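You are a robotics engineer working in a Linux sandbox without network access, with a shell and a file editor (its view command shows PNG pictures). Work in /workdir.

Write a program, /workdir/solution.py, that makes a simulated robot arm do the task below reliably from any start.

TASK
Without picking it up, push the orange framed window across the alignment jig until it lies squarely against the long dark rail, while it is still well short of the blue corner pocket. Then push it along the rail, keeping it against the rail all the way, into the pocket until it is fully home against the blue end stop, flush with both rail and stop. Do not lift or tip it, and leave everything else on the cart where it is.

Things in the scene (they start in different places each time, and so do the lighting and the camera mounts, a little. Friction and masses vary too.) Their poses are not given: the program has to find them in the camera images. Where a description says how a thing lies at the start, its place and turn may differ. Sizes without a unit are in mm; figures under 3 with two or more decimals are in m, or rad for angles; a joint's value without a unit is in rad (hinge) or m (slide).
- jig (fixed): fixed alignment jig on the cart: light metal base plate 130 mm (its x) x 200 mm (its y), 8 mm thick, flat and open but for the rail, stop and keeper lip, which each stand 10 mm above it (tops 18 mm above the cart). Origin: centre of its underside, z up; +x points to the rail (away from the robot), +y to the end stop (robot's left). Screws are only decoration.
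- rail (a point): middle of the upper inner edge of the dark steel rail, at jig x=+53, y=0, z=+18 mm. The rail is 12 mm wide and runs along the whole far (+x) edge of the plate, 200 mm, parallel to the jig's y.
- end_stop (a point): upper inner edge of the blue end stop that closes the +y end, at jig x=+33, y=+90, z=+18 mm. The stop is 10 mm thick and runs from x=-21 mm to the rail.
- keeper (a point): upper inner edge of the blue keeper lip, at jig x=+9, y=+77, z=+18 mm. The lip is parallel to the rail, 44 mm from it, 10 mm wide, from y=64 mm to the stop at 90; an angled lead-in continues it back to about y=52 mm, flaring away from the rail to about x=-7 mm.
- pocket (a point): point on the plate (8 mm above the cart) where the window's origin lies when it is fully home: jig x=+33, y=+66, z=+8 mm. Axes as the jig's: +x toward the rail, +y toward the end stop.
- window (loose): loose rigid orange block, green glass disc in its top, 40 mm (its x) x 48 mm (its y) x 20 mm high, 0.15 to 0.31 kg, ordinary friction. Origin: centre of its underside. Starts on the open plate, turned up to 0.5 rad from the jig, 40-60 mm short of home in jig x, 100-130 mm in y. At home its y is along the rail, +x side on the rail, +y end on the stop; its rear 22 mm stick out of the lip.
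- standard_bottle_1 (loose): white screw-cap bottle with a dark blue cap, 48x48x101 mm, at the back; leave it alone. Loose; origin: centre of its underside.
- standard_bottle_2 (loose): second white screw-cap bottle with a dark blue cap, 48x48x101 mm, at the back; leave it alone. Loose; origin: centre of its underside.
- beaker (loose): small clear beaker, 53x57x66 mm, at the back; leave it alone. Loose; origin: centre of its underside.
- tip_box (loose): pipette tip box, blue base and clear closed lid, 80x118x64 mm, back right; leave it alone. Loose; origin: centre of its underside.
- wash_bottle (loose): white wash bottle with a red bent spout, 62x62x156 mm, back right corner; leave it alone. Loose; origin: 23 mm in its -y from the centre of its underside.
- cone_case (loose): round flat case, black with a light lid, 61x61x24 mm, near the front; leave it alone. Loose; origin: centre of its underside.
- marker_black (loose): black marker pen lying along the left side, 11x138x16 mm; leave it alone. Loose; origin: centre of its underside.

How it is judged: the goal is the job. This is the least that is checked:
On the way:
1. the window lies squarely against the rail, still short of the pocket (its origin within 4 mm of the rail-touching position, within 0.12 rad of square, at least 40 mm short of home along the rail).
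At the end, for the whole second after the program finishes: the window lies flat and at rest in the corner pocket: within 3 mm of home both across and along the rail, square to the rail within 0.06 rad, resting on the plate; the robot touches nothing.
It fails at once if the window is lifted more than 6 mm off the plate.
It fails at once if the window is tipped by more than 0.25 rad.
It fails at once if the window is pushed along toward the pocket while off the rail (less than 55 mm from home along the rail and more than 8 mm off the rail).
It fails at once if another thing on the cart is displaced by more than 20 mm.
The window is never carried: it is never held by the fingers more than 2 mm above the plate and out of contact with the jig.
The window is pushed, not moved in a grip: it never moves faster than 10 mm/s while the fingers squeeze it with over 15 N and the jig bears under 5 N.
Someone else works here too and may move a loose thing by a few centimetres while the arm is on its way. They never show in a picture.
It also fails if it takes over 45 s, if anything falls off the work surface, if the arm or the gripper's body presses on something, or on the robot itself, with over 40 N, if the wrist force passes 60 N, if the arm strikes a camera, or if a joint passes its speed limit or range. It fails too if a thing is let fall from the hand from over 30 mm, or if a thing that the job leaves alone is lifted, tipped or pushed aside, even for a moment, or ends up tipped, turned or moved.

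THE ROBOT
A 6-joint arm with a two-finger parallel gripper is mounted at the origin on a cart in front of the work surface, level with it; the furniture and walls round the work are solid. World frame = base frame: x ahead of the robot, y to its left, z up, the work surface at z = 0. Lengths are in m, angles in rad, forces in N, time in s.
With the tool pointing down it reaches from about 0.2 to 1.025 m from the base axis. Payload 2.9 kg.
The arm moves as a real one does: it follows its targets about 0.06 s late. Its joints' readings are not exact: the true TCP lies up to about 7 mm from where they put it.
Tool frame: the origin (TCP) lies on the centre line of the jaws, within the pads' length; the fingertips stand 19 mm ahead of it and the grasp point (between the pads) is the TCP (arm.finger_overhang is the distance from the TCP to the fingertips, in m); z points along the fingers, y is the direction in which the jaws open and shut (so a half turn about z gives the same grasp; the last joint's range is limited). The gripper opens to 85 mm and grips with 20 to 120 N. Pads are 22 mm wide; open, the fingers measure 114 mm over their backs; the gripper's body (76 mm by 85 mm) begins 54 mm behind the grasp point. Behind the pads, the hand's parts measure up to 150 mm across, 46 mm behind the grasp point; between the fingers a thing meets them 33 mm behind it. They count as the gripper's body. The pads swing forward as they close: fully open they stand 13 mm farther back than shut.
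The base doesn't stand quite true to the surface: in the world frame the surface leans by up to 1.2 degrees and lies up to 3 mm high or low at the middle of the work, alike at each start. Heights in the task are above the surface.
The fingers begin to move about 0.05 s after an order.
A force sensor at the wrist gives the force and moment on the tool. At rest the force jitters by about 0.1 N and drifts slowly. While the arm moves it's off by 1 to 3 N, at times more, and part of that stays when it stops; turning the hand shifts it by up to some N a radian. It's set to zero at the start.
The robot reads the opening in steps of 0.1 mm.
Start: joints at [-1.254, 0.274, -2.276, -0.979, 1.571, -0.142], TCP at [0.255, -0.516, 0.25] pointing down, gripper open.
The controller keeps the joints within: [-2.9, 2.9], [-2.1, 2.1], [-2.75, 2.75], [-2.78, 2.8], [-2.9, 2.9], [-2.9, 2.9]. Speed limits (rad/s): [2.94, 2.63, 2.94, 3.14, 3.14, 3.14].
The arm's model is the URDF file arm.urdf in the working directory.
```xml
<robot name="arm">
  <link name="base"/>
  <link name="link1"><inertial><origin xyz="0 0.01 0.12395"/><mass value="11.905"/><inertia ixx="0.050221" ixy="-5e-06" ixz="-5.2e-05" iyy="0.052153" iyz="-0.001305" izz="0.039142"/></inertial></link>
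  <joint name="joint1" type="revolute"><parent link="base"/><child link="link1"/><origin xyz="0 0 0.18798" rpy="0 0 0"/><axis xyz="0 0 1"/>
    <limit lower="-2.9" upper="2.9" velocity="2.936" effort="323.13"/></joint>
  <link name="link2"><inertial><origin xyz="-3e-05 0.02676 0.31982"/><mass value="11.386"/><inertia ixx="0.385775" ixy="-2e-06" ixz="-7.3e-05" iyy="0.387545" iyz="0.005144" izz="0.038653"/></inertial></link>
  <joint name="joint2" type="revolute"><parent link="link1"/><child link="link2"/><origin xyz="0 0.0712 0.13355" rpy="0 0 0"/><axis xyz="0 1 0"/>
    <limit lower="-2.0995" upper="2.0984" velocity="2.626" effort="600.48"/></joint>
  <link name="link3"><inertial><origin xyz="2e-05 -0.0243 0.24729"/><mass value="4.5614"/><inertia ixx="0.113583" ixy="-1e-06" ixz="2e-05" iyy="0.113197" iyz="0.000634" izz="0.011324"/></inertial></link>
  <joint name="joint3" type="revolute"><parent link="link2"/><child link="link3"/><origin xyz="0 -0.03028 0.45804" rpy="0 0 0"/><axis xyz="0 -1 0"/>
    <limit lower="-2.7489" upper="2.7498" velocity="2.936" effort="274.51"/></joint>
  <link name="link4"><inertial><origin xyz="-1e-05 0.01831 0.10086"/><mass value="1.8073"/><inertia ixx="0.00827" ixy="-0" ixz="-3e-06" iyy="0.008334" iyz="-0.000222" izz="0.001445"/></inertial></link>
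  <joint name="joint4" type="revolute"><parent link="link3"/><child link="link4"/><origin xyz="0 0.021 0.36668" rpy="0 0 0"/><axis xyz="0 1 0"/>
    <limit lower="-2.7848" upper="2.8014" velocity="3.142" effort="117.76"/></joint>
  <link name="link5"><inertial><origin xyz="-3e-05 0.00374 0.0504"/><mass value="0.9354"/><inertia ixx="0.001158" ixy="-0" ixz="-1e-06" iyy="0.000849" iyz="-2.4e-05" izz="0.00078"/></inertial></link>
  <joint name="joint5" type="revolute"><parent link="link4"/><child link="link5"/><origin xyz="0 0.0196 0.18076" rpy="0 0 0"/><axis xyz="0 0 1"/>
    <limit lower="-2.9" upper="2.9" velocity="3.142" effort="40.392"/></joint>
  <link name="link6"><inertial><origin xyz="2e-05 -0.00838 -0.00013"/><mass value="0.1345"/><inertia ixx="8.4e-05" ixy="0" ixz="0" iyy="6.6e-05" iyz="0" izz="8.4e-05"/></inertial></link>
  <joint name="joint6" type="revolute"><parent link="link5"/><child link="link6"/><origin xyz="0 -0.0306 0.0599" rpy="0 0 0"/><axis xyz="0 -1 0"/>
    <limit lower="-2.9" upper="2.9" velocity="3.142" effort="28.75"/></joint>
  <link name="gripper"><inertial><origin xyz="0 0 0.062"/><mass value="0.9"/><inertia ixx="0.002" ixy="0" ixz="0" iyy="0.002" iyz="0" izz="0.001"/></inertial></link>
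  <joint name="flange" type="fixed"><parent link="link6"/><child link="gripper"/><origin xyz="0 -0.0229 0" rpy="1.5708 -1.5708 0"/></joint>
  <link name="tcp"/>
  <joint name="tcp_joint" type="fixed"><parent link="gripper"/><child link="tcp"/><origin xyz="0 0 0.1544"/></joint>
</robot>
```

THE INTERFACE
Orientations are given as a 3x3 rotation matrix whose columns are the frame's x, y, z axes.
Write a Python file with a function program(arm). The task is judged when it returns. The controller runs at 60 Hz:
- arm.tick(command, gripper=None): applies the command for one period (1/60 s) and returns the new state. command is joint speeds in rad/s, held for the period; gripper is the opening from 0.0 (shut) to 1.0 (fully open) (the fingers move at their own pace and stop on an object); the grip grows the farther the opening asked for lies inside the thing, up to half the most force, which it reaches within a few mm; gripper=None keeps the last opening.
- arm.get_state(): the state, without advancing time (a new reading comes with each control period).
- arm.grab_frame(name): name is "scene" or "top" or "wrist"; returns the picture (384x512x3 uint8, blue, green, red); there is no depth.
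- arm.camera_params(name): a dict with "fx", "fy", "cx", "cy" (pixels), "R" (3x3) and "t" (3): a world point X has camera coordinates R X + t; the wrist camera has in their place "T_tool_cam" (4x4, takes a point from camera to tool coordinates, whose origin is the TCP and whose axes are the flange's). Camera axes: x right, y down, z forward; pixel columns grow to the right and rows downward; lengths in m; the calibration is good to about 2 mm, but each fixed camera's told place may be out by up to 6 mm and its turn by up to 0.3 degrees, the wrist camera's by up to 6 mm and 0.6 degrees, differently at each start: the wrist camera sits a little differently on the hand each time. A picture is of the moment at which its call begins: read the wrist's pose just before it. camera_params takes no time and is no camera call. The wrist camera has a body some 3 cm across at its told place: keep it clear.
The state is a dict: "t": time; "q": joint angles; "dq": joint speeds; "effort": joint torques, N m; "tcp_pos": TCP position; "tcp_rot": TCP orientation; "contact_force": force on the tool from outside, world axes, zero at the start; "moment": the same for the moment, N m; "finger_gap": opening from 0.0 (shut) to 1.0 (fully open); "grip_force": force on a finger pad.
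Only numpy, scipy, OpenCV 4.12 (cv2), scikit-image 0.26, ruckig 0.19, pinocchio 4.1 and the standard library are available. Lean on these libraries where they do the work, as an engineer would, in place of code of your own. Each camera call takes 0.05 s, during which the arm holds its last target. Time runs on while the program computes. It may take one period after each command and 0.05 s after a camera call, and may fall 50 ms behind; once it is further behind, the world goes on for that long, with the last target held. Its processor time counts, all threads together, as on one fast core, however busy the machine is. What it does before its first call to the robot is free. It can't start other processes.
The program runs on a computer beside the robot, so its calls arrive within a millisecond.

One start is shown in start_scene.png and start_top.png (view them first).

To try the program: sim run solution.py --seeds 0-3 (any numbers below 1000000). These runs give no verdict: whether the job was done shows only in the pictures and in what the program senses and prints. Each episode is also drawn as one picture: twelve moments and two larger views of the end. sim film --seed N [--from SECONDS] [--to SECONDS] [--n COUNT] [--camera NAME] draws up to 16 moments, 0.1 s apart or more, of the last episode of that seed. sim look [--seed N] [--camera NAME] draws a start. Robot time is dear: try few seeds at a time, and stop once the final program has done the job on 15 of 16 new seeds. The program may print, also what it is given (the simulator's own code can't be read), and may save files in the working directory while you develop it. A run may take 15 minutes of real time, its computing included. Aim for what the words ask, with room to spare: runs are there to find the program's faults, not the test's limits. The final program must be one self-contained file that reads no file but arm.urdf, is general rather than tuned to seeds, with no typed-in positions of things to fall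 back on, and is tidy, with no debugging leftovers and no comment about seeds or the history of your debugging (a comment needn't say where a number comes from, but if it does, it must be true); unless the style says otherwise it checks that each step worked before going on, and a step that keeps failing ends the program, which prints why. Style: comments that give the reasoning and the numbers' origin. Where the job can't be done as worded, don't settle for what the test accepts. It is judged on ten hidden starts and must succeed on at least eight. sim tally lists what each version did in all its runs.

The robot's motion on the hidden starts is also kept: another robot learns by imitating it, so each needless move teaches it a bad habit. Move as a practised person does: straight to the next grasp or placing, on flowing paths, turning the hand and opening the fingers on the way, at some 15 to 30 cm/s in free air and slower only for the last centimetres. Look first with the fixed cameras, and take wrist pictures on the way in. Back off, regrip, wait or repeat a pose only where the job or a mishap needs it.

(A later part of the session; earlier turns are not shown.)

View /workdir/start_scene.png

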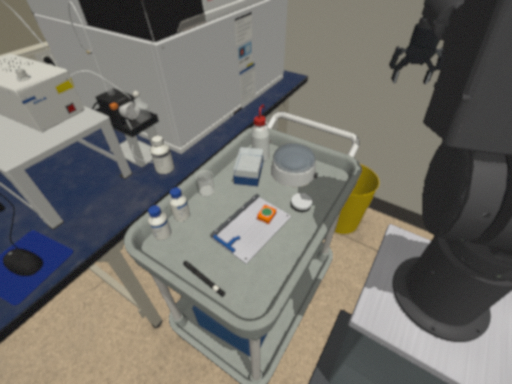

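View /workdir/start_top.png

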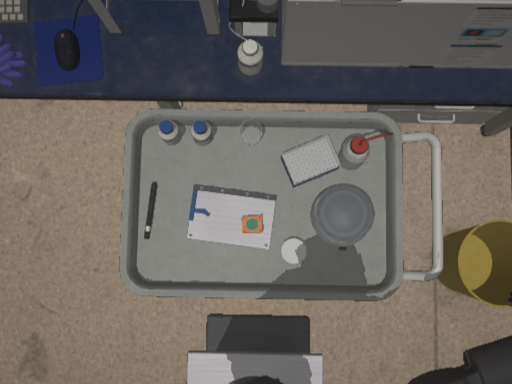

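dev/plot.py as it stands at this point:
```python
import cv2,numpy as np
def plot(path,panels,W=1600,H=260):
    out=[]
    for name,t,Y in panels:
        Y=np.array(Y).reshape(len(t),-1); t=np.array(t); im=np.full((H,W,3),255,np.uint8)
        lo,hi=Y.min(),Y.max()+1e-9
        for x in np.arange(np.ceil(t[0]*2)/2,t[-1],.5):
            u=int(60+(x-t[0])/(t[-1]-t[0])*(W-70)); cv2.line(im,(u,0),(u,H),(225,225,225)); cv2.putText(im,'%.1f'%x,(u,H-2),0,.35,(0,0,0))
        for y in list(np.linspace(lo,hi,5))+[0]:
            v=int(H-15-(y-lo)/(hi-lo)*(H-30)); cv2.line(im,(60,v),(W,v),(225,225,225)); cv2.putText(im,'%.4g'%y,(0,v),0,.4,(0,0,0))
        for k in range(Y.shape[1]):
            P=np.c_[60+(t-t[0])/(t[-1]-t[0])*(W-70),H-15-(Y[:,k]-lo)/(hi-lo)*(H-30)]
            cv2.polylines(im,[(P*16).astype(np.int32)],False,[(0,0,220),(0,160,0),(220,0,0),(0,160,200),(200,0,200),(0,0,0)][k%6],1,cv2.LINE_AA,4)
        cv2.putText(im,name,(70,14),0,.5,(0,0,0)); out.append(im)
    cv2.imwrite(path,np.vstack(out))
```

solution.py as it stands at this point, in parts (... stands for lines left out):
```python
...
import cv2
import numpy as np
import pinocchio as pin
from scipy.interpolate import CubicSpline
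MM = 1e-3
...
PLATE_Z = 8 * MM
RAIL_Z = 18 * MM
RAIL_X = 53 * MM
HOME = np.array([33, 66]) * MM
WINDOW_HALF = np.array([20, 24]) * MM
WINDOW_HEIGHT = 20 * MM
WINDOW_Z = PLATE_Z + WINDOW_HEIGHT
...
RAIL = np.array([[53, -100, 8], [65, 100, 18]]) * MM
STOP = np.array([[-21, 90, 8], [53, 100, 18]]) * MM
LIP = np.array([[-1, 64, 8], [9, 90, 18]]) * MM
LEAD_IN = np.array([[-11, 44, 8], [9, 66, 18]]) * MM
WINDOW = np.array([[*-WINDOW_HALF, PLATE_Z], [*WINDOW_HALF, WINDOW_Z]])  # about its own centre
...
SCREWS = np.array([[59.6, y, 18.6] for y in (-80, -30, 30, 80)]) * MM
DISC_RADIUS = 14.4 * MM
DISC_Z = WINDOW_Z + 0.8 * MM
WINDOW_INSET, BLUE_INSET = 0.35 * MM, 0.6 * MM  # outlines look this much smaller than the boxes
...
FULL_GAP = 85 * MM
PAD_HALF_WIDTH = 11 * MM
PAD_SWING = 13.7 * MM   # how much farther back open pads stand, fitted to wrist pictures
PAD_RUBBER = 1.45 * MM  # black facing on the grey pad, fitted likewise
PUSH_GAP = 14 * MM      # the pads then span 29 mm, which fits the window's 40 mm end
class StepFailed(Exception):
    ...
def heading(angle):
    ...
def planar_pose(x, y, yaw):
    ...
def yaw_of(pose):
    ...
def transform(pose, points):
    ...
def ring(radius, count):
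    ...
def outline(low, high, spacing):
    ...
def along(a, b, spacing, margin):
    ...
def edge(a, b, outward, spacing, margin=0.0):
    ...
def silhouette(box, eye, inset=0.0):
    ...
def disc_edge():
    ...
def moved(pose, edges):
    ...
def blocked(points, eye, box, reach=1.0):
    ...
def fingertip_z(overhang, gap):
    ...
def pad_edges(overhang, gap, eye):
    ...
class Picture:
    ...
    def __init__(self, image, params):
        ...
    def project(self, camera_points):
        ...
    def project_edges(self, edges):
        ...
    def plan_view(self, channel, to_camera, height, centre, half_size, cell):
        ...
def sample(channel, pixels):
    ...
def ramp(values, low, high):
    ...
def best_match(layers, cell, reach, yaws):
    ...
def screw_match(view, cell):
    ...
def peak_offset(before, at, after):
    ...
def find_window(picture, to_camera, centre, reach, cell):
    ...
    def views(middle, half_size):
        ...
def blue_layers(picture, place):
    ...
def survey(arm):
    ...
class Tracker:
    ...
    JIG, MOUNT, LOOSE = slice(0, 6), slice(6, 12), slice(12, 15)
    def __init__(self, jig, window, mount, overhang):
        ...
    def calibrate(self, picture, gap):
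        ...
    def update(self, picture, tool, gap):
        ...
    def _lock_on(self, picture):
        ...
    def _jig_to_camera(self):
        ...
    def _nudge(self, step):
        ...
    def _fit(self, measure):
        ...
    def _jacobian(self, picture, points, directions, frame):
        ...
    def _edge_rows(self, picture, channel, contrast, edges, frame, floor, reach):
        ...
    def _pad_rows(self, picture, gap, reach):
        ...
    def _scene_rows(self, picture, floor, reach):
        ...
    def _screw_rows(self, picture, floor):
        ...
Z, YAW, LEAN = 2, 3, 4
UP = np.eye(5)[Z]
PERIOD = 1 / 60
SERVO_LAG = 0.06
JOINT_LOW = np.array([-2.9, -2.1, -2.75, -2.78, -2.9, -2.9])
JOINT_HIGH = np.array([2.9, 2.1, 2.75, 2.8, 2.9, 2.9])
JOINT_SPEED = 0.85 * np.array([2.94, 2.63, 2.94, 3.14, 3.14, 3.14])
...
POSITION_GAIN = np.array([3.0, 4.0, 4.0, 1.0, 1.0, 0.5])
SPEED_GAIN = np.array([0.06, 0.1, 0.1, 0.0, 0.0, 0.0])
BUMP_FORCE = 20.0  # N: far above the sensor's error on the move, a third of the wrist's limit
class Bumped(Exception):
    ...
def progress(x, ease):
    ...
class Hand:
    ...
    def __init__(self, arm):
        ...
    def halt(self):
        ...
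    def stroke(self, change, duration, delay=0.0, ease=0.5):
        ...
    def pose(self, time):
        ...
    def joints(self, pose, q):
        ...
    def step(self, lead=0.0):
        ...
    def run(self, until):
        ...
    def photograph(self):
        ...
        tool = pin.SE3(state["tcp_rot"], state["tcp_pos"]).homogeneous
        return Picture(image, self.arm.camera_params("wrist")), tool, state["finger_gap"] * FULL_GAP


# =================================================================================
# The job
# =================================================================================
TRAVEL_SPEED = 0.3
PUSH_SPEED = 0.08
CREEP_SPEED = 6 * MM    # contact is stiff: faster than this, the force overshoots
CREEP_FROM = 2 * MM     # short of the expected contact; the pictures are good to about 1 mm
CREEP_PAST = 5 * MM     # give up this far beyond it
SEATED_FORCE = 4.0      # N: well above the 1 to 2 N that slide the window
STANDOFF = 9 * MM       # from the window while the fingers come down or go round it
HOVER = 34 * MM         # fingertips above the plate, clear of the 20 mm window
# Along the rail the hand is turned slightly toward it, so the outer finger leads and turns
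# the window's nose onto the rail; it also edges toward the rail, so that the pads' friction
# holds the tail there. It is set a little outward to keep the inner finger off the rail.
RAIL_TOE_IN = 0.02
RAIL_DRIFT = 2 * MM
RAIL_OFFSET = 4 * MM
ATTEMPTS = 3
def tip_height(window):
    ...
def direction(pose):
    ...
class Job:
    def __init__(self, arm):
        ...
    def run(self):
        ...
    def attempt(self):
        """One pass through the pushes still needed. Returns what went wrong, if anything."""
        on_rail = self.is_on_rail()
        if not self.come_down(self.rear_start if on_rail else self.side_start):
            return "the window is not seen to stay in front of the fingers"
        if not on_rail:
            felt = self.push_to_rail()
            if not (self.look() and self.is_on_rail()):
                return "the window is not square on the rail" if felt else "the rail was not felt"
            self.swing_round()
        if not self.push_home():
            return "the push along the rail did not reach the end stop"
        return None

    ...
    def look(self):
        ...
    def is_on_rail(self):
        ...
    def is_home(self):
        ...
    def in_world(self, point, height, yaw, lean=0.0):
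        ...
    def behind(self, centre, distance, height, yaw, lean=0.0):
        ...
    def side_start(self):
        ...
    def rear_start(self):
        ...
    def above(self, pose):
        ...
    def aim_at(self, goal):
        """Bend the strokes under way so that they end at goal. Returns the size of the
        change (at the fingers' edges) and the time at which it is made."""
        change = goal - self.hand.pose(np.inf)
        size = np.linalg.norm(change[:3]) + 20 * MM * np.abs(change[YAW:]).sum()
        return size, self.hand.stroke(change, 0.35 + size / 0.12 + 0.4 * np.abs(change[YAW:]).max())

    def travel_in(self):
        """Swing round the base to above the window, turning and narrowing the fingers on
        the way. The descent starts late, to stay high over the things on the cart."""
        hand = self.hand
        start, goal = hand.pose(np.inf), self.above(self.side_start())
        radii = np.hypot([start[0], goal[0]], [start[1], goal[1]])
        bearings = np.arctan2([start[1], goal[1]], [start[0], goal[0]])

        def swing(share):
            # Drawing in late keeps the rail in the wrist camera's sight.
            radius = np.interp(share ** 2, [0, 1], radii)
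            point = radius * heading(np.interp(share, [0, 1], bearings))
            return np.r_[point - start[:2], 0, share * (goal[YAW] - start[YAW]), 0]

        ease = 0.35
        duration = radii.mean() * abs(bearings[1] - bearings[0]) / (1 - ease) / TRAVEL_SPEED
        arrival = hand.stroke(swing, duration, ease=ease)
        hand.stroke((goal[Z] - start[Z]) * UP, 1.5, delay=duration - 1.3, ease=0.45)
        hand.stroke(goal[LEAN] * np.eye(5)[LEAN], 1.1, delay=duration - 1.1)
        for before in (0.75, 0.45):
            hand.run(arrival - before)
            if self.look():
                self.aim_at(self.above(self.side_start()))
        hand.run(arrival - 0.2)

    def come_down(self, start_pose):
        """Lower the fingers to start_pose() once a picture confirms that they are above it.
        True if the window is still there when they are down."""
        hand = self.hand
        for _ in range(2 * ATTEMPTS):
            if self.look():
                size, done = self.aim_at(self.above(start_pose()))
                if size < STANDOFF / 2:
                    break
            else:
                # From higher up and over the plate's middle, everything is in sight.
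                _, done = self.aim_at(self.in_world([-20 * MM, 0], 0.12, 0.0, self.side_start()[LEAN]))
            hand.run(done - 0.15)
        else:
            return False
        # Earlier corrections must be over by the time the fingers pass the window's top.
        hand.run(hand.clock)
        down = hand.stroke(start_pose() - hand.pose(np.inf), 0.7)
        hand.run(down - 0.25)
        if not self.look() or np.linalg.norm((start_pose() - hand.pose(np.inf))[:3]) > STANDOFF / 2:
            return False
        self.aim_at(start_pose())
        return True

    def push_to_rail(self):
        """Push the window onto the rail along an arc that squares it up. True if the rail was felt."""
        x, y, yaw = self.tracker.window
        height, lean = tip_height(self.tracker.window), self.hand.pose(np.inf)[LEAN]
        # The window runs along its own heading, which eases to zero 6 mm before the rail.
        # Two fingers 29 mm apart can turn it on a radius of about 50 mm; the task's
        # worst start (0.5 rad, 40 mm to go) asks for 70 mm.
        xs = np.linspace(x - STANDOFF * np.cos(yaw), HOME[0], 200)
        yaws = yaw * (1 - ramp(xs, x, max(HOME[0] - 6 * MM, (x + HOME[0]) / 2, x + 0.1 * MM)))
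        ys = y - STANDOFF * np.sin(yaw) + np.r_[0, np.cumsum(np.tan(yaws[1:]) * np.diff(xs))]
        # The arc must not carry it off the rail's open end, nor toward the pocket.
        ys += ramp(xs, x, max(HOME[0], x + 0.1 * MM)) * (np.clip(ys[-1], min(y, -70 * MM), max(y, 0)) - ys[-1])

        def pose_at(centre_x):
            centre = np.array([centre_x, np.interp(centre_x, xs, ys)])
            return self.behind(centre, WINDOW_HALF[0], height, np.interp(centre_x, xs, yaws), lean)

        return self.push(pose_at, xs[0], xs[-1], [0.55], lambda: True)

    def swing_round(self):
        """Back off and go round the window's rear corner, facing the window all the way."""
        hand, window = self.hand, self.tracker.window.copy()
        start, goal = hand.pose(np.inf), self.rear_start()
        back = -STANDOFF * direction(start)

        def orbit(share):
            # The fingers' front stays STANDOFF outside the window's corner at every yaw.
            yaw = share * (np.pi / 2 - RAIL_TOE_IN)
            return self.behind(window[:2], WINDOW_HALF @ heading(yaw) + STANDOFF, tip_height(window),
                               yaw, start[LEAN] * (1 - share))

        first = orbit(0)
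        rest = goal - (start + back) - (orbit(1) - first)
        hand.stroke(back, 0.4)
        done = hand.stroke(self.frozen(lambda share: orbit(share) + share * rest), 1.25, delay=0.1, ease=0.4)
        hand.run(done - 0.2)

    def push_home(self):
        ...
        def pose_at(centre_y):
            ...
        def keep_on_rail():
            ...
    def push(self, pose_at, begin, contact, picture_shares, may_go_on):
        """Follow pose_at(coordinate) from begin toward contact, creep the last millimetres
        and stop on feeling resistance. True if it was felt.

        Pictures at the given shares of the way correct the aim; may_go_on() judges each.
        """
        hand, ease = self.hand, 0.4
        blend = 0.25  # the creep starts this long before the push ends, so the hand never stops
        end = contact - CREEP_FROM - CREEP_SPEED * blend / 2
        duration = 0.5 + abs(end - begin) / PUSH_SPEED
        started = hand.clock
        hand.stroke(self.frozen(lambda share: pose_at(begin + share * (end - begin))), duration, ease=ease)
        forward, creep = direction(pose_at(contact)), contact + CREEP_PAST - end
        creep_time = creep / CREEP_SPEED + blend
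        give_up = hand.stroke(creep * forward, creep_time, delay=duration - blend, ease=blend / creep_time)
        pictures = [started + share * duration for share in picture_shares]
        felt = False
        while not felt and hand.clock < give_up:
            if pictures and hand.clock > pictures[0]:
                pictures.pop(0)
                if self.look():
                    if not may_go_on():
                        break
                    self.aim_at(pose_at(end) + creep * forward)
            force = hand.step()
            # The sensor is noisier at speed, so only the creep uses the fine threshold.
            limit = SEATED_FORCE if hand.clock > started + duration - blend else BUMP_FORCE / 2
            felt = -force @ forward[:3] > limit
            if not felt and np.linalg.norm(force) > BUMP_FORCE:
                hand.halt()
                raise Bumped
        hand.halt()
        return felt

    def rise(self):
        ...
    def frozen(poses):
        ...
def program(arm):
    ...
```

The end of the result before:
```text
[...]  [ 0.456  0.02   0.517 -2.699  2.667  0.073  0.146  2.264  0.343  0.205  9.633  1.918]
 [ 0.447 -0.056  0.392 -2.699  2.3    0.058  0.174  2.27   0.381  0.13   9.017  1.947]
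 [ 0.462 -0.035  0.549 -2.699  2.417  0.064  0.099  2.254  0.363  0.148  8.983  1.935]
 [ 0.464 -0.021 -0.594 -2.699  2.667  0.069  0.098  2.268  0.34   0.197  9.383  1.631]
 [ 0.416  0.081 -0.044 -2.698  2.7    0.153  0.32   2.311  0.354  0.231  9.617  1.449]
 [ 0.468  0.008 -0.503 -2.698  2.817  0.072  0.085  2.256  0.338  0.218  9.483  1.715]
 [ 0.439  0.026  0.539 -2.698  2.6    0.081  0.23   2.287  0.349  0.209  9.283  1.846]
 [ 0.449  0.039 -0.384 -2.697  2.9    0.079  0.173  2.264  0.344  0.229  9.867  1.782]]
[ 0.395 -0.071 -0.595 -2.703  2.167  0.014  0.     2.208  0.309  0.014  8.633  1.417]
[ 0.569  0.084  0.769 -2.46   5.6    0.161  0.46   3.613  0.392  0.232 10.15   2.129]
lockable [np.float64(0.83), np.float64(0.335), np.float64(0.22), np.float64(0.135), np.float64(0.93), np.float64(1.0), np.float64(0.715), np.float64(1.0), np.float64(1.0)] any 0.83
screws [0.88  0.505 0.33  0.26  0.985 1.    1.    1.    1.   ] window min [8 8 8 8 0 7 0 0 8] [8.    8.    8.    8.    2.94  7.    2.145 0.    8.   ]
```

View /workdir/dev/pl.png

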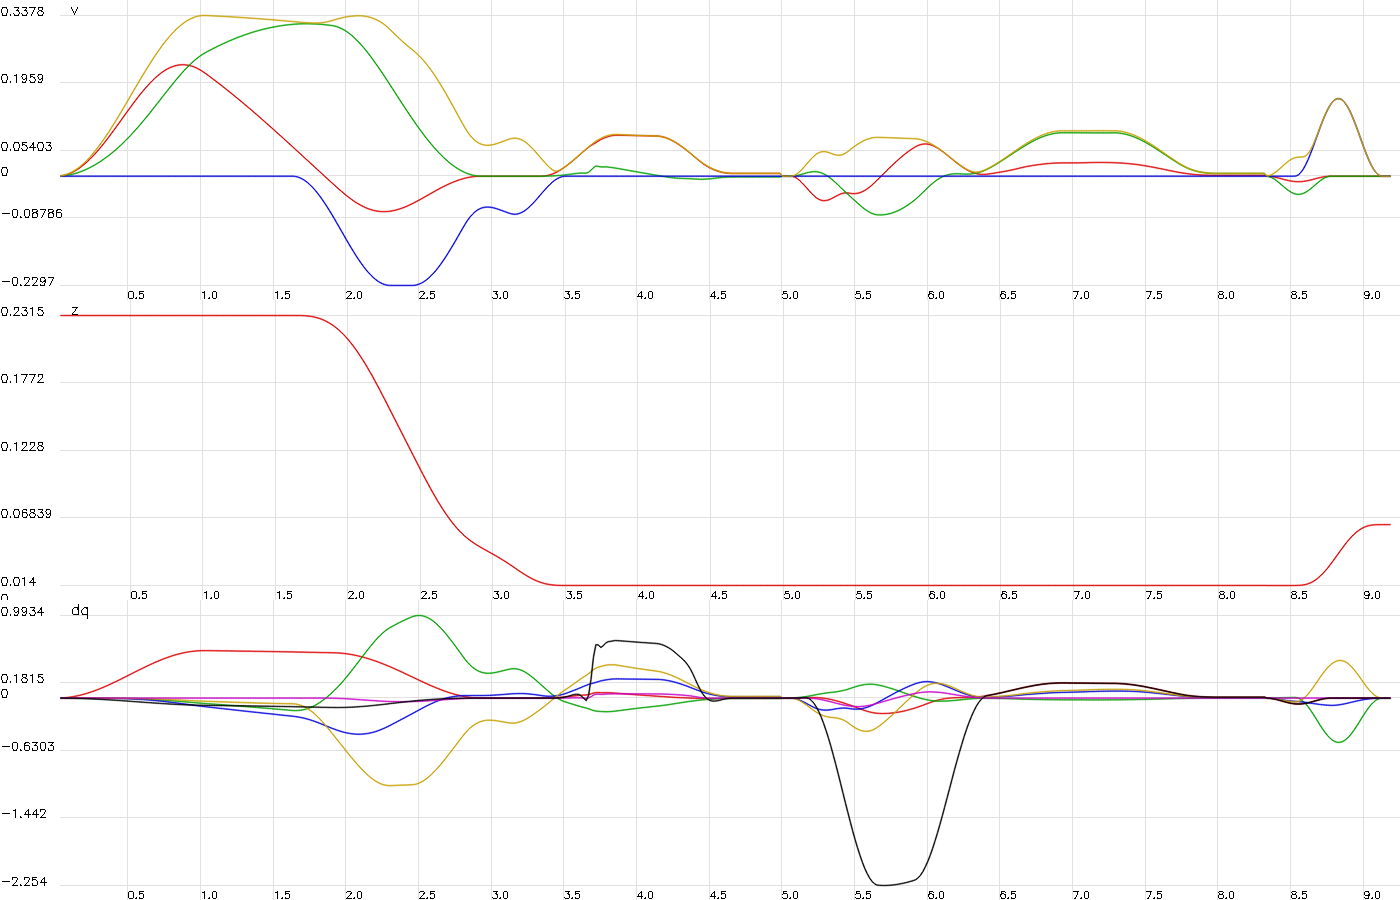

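```bash
cd /workdir; python3 - <<'E'
s=open('dev/b_motion.py').read()
def rep(a,b):
    global s
    assert a in s,a
    s=s.replace(a,b)
rep("TRAVEL_SPEED = 0.3","TRAVEL_SPEED = 0.26")
rep("STANDOFF = 9 * MM ","STANDOFF = 8 * MM ")
i=s.index("        # The window runs along its own"); j=s.index("        ys = y - STANDOFF")
s=s[:i]+'''        # The window runs along its own heading, which eases to zero 4 mm before the rail.
        # Two fingers 29 mm apart can turn it on a radius of about 50 mm; the task's
        # worst start (0.5 rad, 40 mm to go) asks for 54 mm.
        xs = np.linspace(x - STANDOFF * np.cos(yaw), HOME[0], 200)
        turned = ramp(xs, x, max(HOME[0] - 4 * MM, (x + HOME[0]) / 2, x + 0.1 * MM))
        yaws = yaw * (1 - np.array([progress(share, 0.25) for share in turned]))
'''+s[j:]
rep("duration = 0.5 + abs(end - begin) / PUSH_SPEED","turn = abs(pose_at(end)[YAW] - pose_at(begin)[YAW])\n        duration = 0.5 + abs(end - begin) / PUSH_SPEED + 0.5 * turn")
rep("1.25, delay=0.1, ease=0.4)\n        hand.run(done - 0.2)","1.45, delay=0.05, ease=0.4)\n        hand.run(done - 0.4)")
rep("hand.run(down - 0.25)","hand.run(down - 0.35)")
rep("        hand.run(hand.clock)\n","")
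rep("        # Earlier corrections must be over by the time the fingers pass the window's top.\n","")
open('dev/b_motion.py','w').write(s)
E
cat dev/a_vision.py dev/b_motion.py > solution.py
cat > dev/t_kin2.py <<'E'
exec(open('dev/t_kin.py').read().split('rng=np')[0])
import re
src=open('solution.py').read()
ts=np.arange(1.4,.3,-.1)
for name,subs in (('base',[]),('r3',[('share ** 2','share ** 3')]),('yaw2',[('share * (goal[YAW] - start[YAW])','share*(yaw_of(self.tracker.jig)-start[YAW])+share**5*(goal[YAW]-yaw_of(self.tracker.jig))')]),
   ('bow',[('[0, 1], radii)','[0, 1], radii)+0.16*share**2*(1-share)*1.5')])):
    s=src[src.index('    def travel_in'):src.index('    def come_down')].replace('(0.75, 0.45)','ts')
    for a,b in subs: assert a in s; s=s.replace(a,b)
    exec('class J2(J):\n'+s)
    rng=np.random.default_rng(0); V=[];W=[]
    for i in range(150):
        jig=planar_pose(rng.uniform(.44,.55),rng.uniform(0,.12),rng.uniform(-.3,.3)); w=np.array([rng.uniform(-.027,-.007),rng.uniform(-.064,-.034),rng.uniform(-.5,.5)])
        j=J2(jig,w.copy()); j.travel_in(); V.append(j.vis); W.append([*jig[:2,3],yaw_of(jig),*w])
    V=np.array(V); ok=(V[...,0]>=2)|(V[...,1]>=3); print(name,ts,'\n',ok.mean(0),(V[...,2]==8).mean(0),ok.any(1).mean())
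    if name=='base': print(np.array(W)[~ok.any(1)])
E
python3 dev/t_kin2.py
```

```text
base [1.4 1.3 1.2 1.1 1.  0.9 0.8 0.7 0.6 0.5 0.4] 
 [0.407 0.66  0.873 0.94  0.953 0.927 0.9   0.773 0.493 0.247 0.107] [0.28  0.573 0.887 0.987 1.    1.    1.    1.    1.    1.    1.   ] 0.9666666666666667
[[ 0.498  0.011  0.289 -0.016 -0.064  0.273]
 [ 0.533  0.051  0.288 -0.008 -0.049  0.253]
 [ 0.541  0.057  0.218 -0.013 -0.055  0.268]
 [ 0.544  0.024  0.007 -0.027 -0.059  0.383]
 [ 0.506  0.062  0.2   -0.014 -0.057  0.434]]
r3 [1.4 1.3 1.2 1.1 1.  0.9 0.8 0.7 0.6 0.5 0.4] 
 [0.4   0.68  0.887 0.98  1.    0.967 0.94  0.9   0.66  0.333 0.14 ] [0.16  0.413 0.68  0.88  0.98  1.    1.    1.    1.    1.    1.   ] 1.0
yaw2 [1.4 1.3 1.2 1.1 1.  0.9 0.8 0.7 0.6 0.5 0.4] 
 [0.36  0.627 0.86  0.98  1.    0.993 0.933 0.827 0.493 0.24  0.1  ] [0.387 0.727 0.92  0.993 1.    1.    1.    1.    1.    1.    1.   ] 1.0
bow [1.4 1.3 1.2 1.1 1.  0.9 0.8 0.7 0.6 0.5 0.4] 
 [0.38  0.687 0.873 0.98  0.993 1.    0.993 0.94  0.76  0.38  0.147] [0.08  0.26  0.533 0.773 0.947 1.    1.    1.    1.    1.    1.   ] 1.0
```

```bash
cd /workdir; sed -i 's/np.interp(share \*\* 2, \[0, 1\], radii)/np.interp(share ** 3, [0, 1], radii)/; s/for before in (0.75, 0.45)/for before in (0.95, 0.55)/' dev/b_motion.py; cat dev/a_vision.py dev/b_motion.py > solution.py; python3 dev/t_kin.py | tail -5
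cat > dev/rec.py <<'E'

# ---- recorder (development only)
import pickle,time
_program=program; REC=dict(ticks=[],looks=[],ev=[])
_step=Hand.step
def step(s,lead=0.0):
    f=_step(s,lead); REC['ticks'].append((s.state,s.pose(s.clock),s.target.copy(),f,s.clock)); return f
Hand.step=step
_look=Job.look
def look(s):
    r=_look(s); t=s.tracker; REC['looks'].append(dict(t=s.hand.state['t'],ok=r,jig=t.jig.copy(),w=t.window.copy(),mount=t.mount.copy(),tool=t.tool.copy(),locked=t.locked,frame=len(REC['frames'])-1)); return r
Job.look=look
def wrap(n):
    f=getattr(Job,n)
    def g(s,*a):
        REC['ev'].append((n,s.hand.state['t'])); r=f(s,*a); REC['ev'].append((n+' end %s'%r,s.hand.state['t'])); return r
    setattr(Job,n,g)
for n in('come_down','push_to_rail','swing_round','push_home','rise'): wrap(n)
class Spy:
    def __init__(s,a): s.a=a; s.finger_overhang=a.finger_overhang; s.tick=a.tick; s.get_state=a.get_state; s.camera_params=a.camera_params; REC['frames']=[]
    def grab_frame(s,n):
        st=s.a.get_state(); im=s.a.grab_frame(n); REC['frames'].append((n,st,im,s.a.camera_params(n))); return im
def program(arm):
    try: _program(Spy(arm))
    finally:
        name='dev/r_%d.pkl'%int(time.time()*1000); pickle.dump(REC,open(name,'wb')); print(name)
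        for l in REC['looks']:
            tip=transform(np.linalg.inv(l['jig'])@l['tool'],np.array([.011,0,.0186]))*1e3-[0,0,8]
            print('%.2f %d win %6.1f %6.1f %6.3f  tip %6.1f %6.1f %5.1f  jig %.1f %.1f %.1f %.3f'%(l['t'],l['ok'],*l['w'][:2]*1e3,l['w'][2],*tip,*l['jig'][:3,3]*1e3,yaw_of(l['jig'])))
        print(' '.join('%s@%.2f;'%e for e in REC['ev'] if 'end' in e[0]))
E
cat solution.py dev/rec.py > dev/run.py; sim run dev/run.py --seeds 0;  sim run dev/run.py --seeds 39
```

```text
 [ 0.449  0.039 -0.384 -2.698  3.383  0.08   0.168  1.949  0.3    0.232 10.4    1.775]]
[ 0.395 -0.071 -0.595 -2.703  2.617  0.014  0.     1.902  0.269  0.107  9.033  1.407]
[ 0.569  0.084  0.769 -2.457  6.017  0.161  0.455  2.441  0.358  0.232 10.617  2.121]
lockable [np.float64(0.945), np.float64(0.565), np.float64(0.225), np.float64(0.16), np.float64(0.93), np.float64(1.0), np.float64(0.705), np.float64(1.0), np.float64(1.0)] any 0.945
screws [0.975 0.72  0.345 0.28  0.985 1.    1.    1.    1.   ] window min [5 8 8 8 0 7 0 0 8] [7.955 8.    8.    8.    2.91  7.    2.01  0.    8.   ]
seed 0: ran (4.06 s, 0.06 s of it while the program computed)
  peaks (forces smoothed over 0.04 s; joint_speed as a share of its limit): {'wrist_N': 13.71, 'joint_speed': 0.29}
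  printed:
    Stopped: .
    dev/r_1799219536052.pkl
seed 0 drawn, picture: /workdir/pics/film_4_0.png
1 run
seed 39: ran (12.29 s, 0.12 s of it while the program computed)
  peaks (forces smoothed over 0.04 s; joint_speed as a share of its limit): {'wrist_N': 51.83, 'joint_speed': 0.87}
  printed:
    Not done yet: the window is not square on the rail.
    Not done yet: the window is not square on the rail.
    Not done yet: the window is not square on the rail.
    Stopped: the window is not square on the rail.
    dev/r_1799219563612.pkl
    2.48 1 win  -15.2  -59.5  0.623  tip   27.4 -172.1 209.6  jig 428.2 85.5 -5.4 0.087
    2.88 1 win  -15.0  -61.8  0.624  tip  -23.6  -94.4 123.8  jig 428.0 85.3 -5.1 0.088
    3.23 1 win  -14.5  -62.3  0.623  tip  -40.6  -82.4  48.2  jig 428.1 85.2 -4.1 0.089
    3.67 1 win  -14.2  -62.3  0.622  tip  -37.6  -81.7  15.8  jig 428.0 85.2 -3.9 0.089
    4.53 1 win   22.6  -57.6  0.688  tip  -14.7  -53.0   6.4  jig 428.8 83.1 -3.7 0.091
    4.65 1 win   23.1  -57.0  0.667  tip   -4.6  -50.1   6.2  jig 428.7 83.2 -3.7 0.092
    5.53 1 win   22.5  -56.8  0.636  tip  -20.0  -50.4  54.3  jig 428.6 83.1 -4.2 0.092
    5.60 1 win   22.8  -56.9  0.636  tip   -1.7  -53.6  55.2  jig 428.3 83.2 -4.2 0.092
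    6.45 1 win   23.0  -56.9  0.637  tip   -0.5  -75.4  31.0  jig 429.2 83.2 -3.6 0.093
    6.88 1 win   23.0  -56.9  0.638  tip   -0.3  -74.6  16.0  jig 429.4 83.2 -3.6 0.093
    7.50 1 win   23.5  -55.1  0.544  tip    3.9  -64.7   5.0  jig 429.3 83.1 -3.6 0.094
    7.58 1 win   27.4  -51.3  0.295  tip    9.5  -58.2   9.8  jig 429.3 83.2 -3.2 0.094
    8.45 1 win   27.6  -50.7  0.275  tip   -2.9  -60.9  55.2  jig 429.0 83.3 -3.5 0.094
    8.52 1 win   27.6  -50.7  0.274  tip    5.1  -62.7  52.4  jig 429.0 83.2 -3.6 0.094
    9.00 1 win   27.6  -50.7  0.274  tip   -1.1  -59.1  37.2  jig 429.0 83.2 -3.6 0.095
    9.42 1 win   27.6  -50.7  0.273  tip   -0.8  -58.4  19.6  jig 429.1 83.2 -3.6 0.095
    9.92 1 win   27.5  -50.8  0.270  tip    4.4  -57.0   4.3  jig 429.2 83.2 -3.5 0.095
    10.06 1 win   31.3  -51.1  0.195  tip   12.2  -55.9  14.1  jig 429.2 83.1 -3.3 0.095
    10.93 1 win   31.6  -50.9  0.071  tip    2.8  -57.5  52.2  jig 429.0 83.3 -3.3 0.095
    come_down end True@3.67; push_to_rail end True@4.58; rise end None@5.47; come_down end True@6.88; push_to_rail end True@7.52; rise end None@8.38; come_down end True@9.42; push_to_rail end True@9.99; rise end None@10.86;
seed 39 drawn, picture: /workdir/pics/film_5_39.png
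1 run
```

```bash
cd /workdir; cat > dev/show.py <<'E'
import pickle,glob,sys,numpy as np,cv2
sys.path.insert(0,'.')
import solution as S
from plot import plot
def show(f,out,t0=0,t1=99):
    R=pickle.load(open(f,'rb')); T=[x for x in R['ticks'] if t0<=x[0]['t']<=t1]; t=np.array([x[0]['t'] for x in T])
    p=np.array([x[0]['tcp_pos']+x[0]['tcp_rot']@[.011,0,.0186] for x in T]); ref=np.array([x[1] for x in T])
    plot(out,[('v',t[1:],np.c_[np.diff(p,axis=0),np.linalg.norm(np.diff(p,axis=0),axis=1)]/np.diff(t)[:,None]),('err mm',t,np.clip((p-ref[:,:3])*1e3,-4,4)),('dq',t,[x[0]['dq'] for x in T]),('cmd',t[1:],np.diff([x[2] for x in T],axis=0)*60),('F',t,[x[0]['contact_force'] for x in T]),('Fhp',t,np.clip([x[3] for x in T],-12,12))],1800,230)
if __name__=='__main__':
    fs=sorted(glob.glob('dev/r_*.pkl')); show(fs[int(sys.argv[1])],sys.argv[2],*map(float,sys.argv[3:]))
E
python3 dev/show.py 0 dev/pl.png; python3 dev/show.py 1 dev/pl2.png 0 6
```

View /workdir/dev/pl.png

View /workdir/dev/pl2.png

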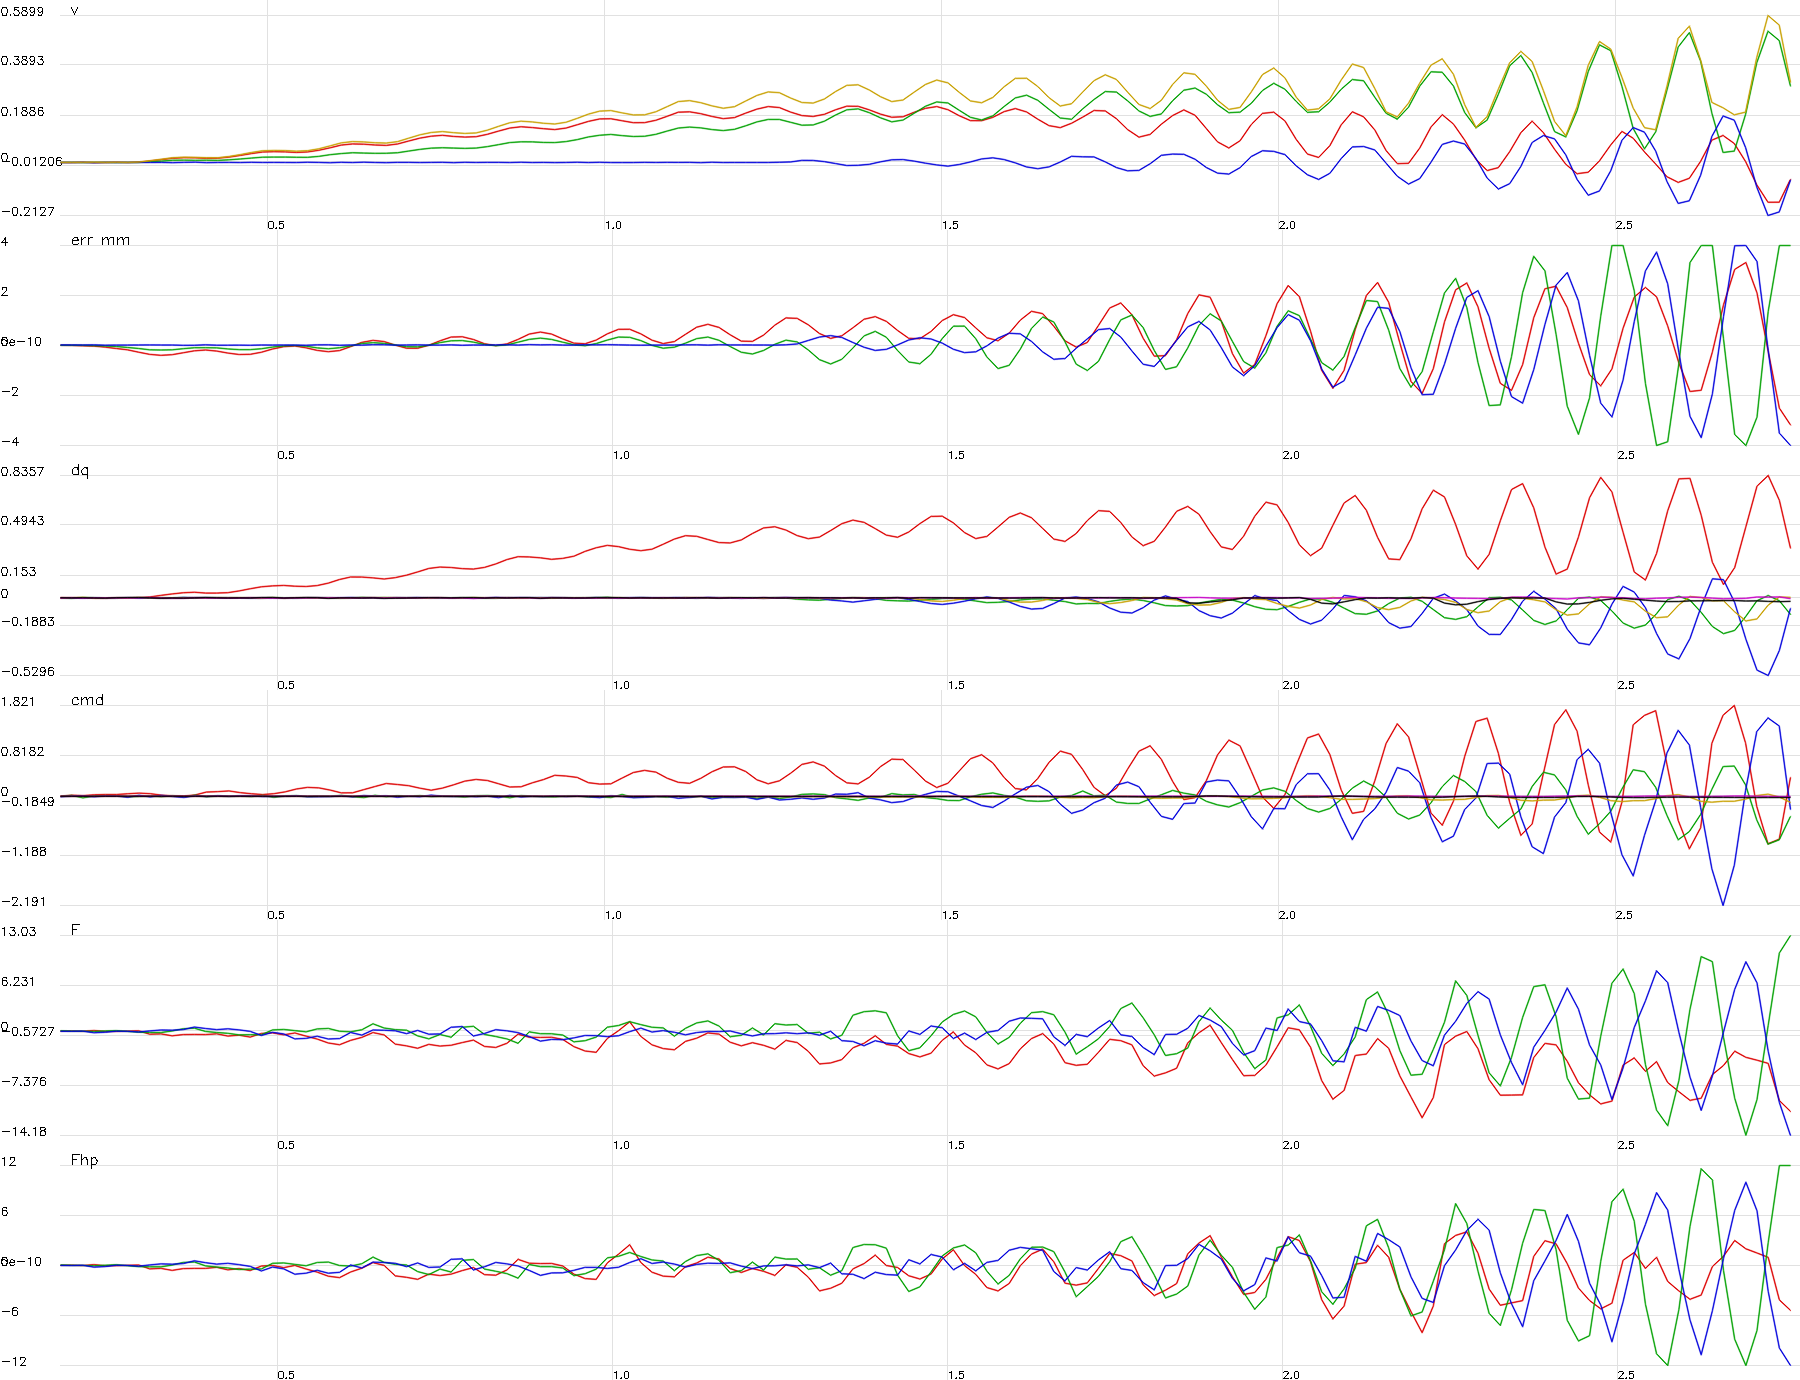

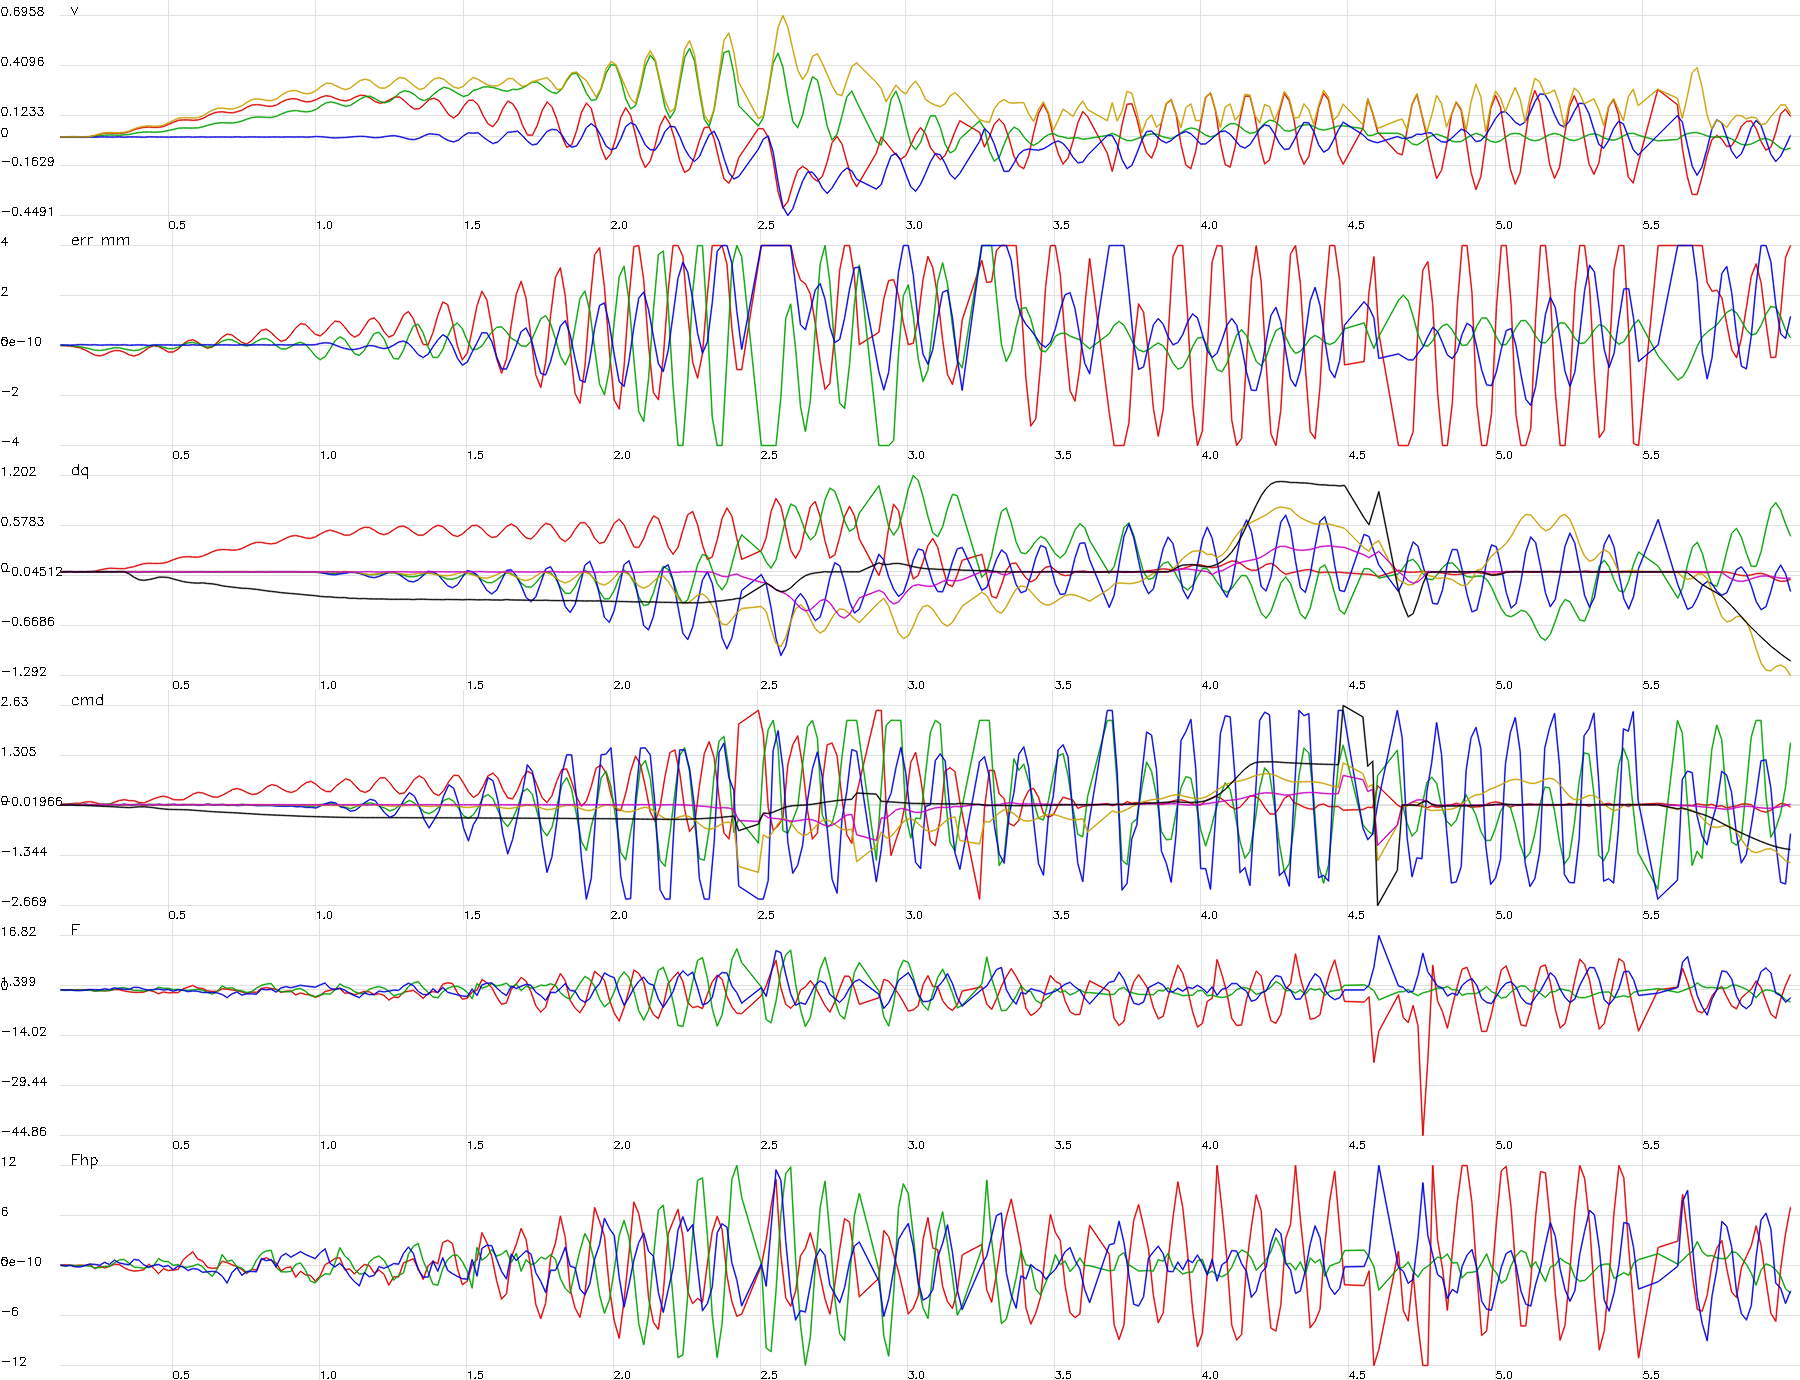

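```bash
cd /workdir; cat > dev/fit3.py <<'E'
import pickle,glob,numpy as np,pinocchio as pin
from scipy.optimize import least_squares
np.set_printoptions(precision=1,suppress=True,linewidth=220)
M=pin.buildModelFromUrdf('arm.urdf'); D=M.createData()
T=pickle.load(open(sorted(glob.glob('dev/r_*.pkl'))[1],'rb'))['ticks']
t=np.array([x[0]['t'] for x in T]); q=np.array([x[0]['q'] for x in T]); dq=np.array([x[0]['dq'] for x in T]); ef=np.array([x[0]['effort'] for x in T]); c=np.array([x[2] for x in T])
u=ef-np.array([pin.computeGeneralizedGravity(M,D,x).copy() for x in q])
g=np.r_[False,np.diff(t)<.018]; ok=g.copy()
for i in range(1,8): ok&=np.roll(g,i)
d=lambda x:x-np.roll(x,1)
for j in range(6):
    A=np.c_[np.array([np.roll(d(c[:,j]),i) for i in range(7)]).T,d(q[:,j]),d(dq[:,j]),(c-q-.06*dq)[:,j]/60]
    x=least_squares(lambda x:A[ok]@x-d(u[:,j])[ok],np.linalg.lstsq(A[ok],d(u[:,j])[ok],rcond=None)[0],loss='soft_l1',f_scale=.2).x
    print(j+1,x,np.std(A[ok]@x-d(u[:,j])[ok]).round(2),np.std(d(u[:,j])[ok]).round(2))
    print('  dq vs diff q',np.linalg.lstsq(np.c_[dq[:,j],np.roll(dq[:,j],1),np.roll(dq[:,j],2)][ok],d(q[:,j])[ok]*60,rcond=None)[0]*100)
E
python3 dev/fit3.py
```

```text
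1 [ 2219.4  4906.    280.4  -403.9  -604.4  -105.4  -532.9 -5781.8  -282.6   161.7] 1.73 45.98
  dq vs diff q [43.6 66.  -9.5]
2 [  2489.6   8692.6   1809.3   -807.7   -818.6   -556.3   -388.2 -10227.7   -528.2 -10676.5] 12.62 185.15
  dq vs diff q [43.2 65.9 -9.1]
3 [  830.7  2886.1   712.3  -184.4  -212.4  -196.    -62.8 -3701.   -138.9 -1476.8] 1.39 88.4
  dq vs diff q [43.7 65.4 -8.8]
4 [  180.1   880.9   293.7    28.6   414.7  -218.9   312.2 -1891.6   -35.4   421.6] 0.32 2.27
  dq vs diff q [44.3 63.  -7.3]
5 [  47.2  219.3  125.8   54.4   56.8   -2.5   66.1 -573.9   -8.6  315. ] 0.05 0.22
  dq vs diff q [46.2 57.6 -3.9]
6 [  25.   134.5   89.8   21.3   85.8  -30.4   80.7 -407.2   -3.8  244. ] 0.05 0.32
  dq vs diff q [42.7 65.7 -8.2]
```

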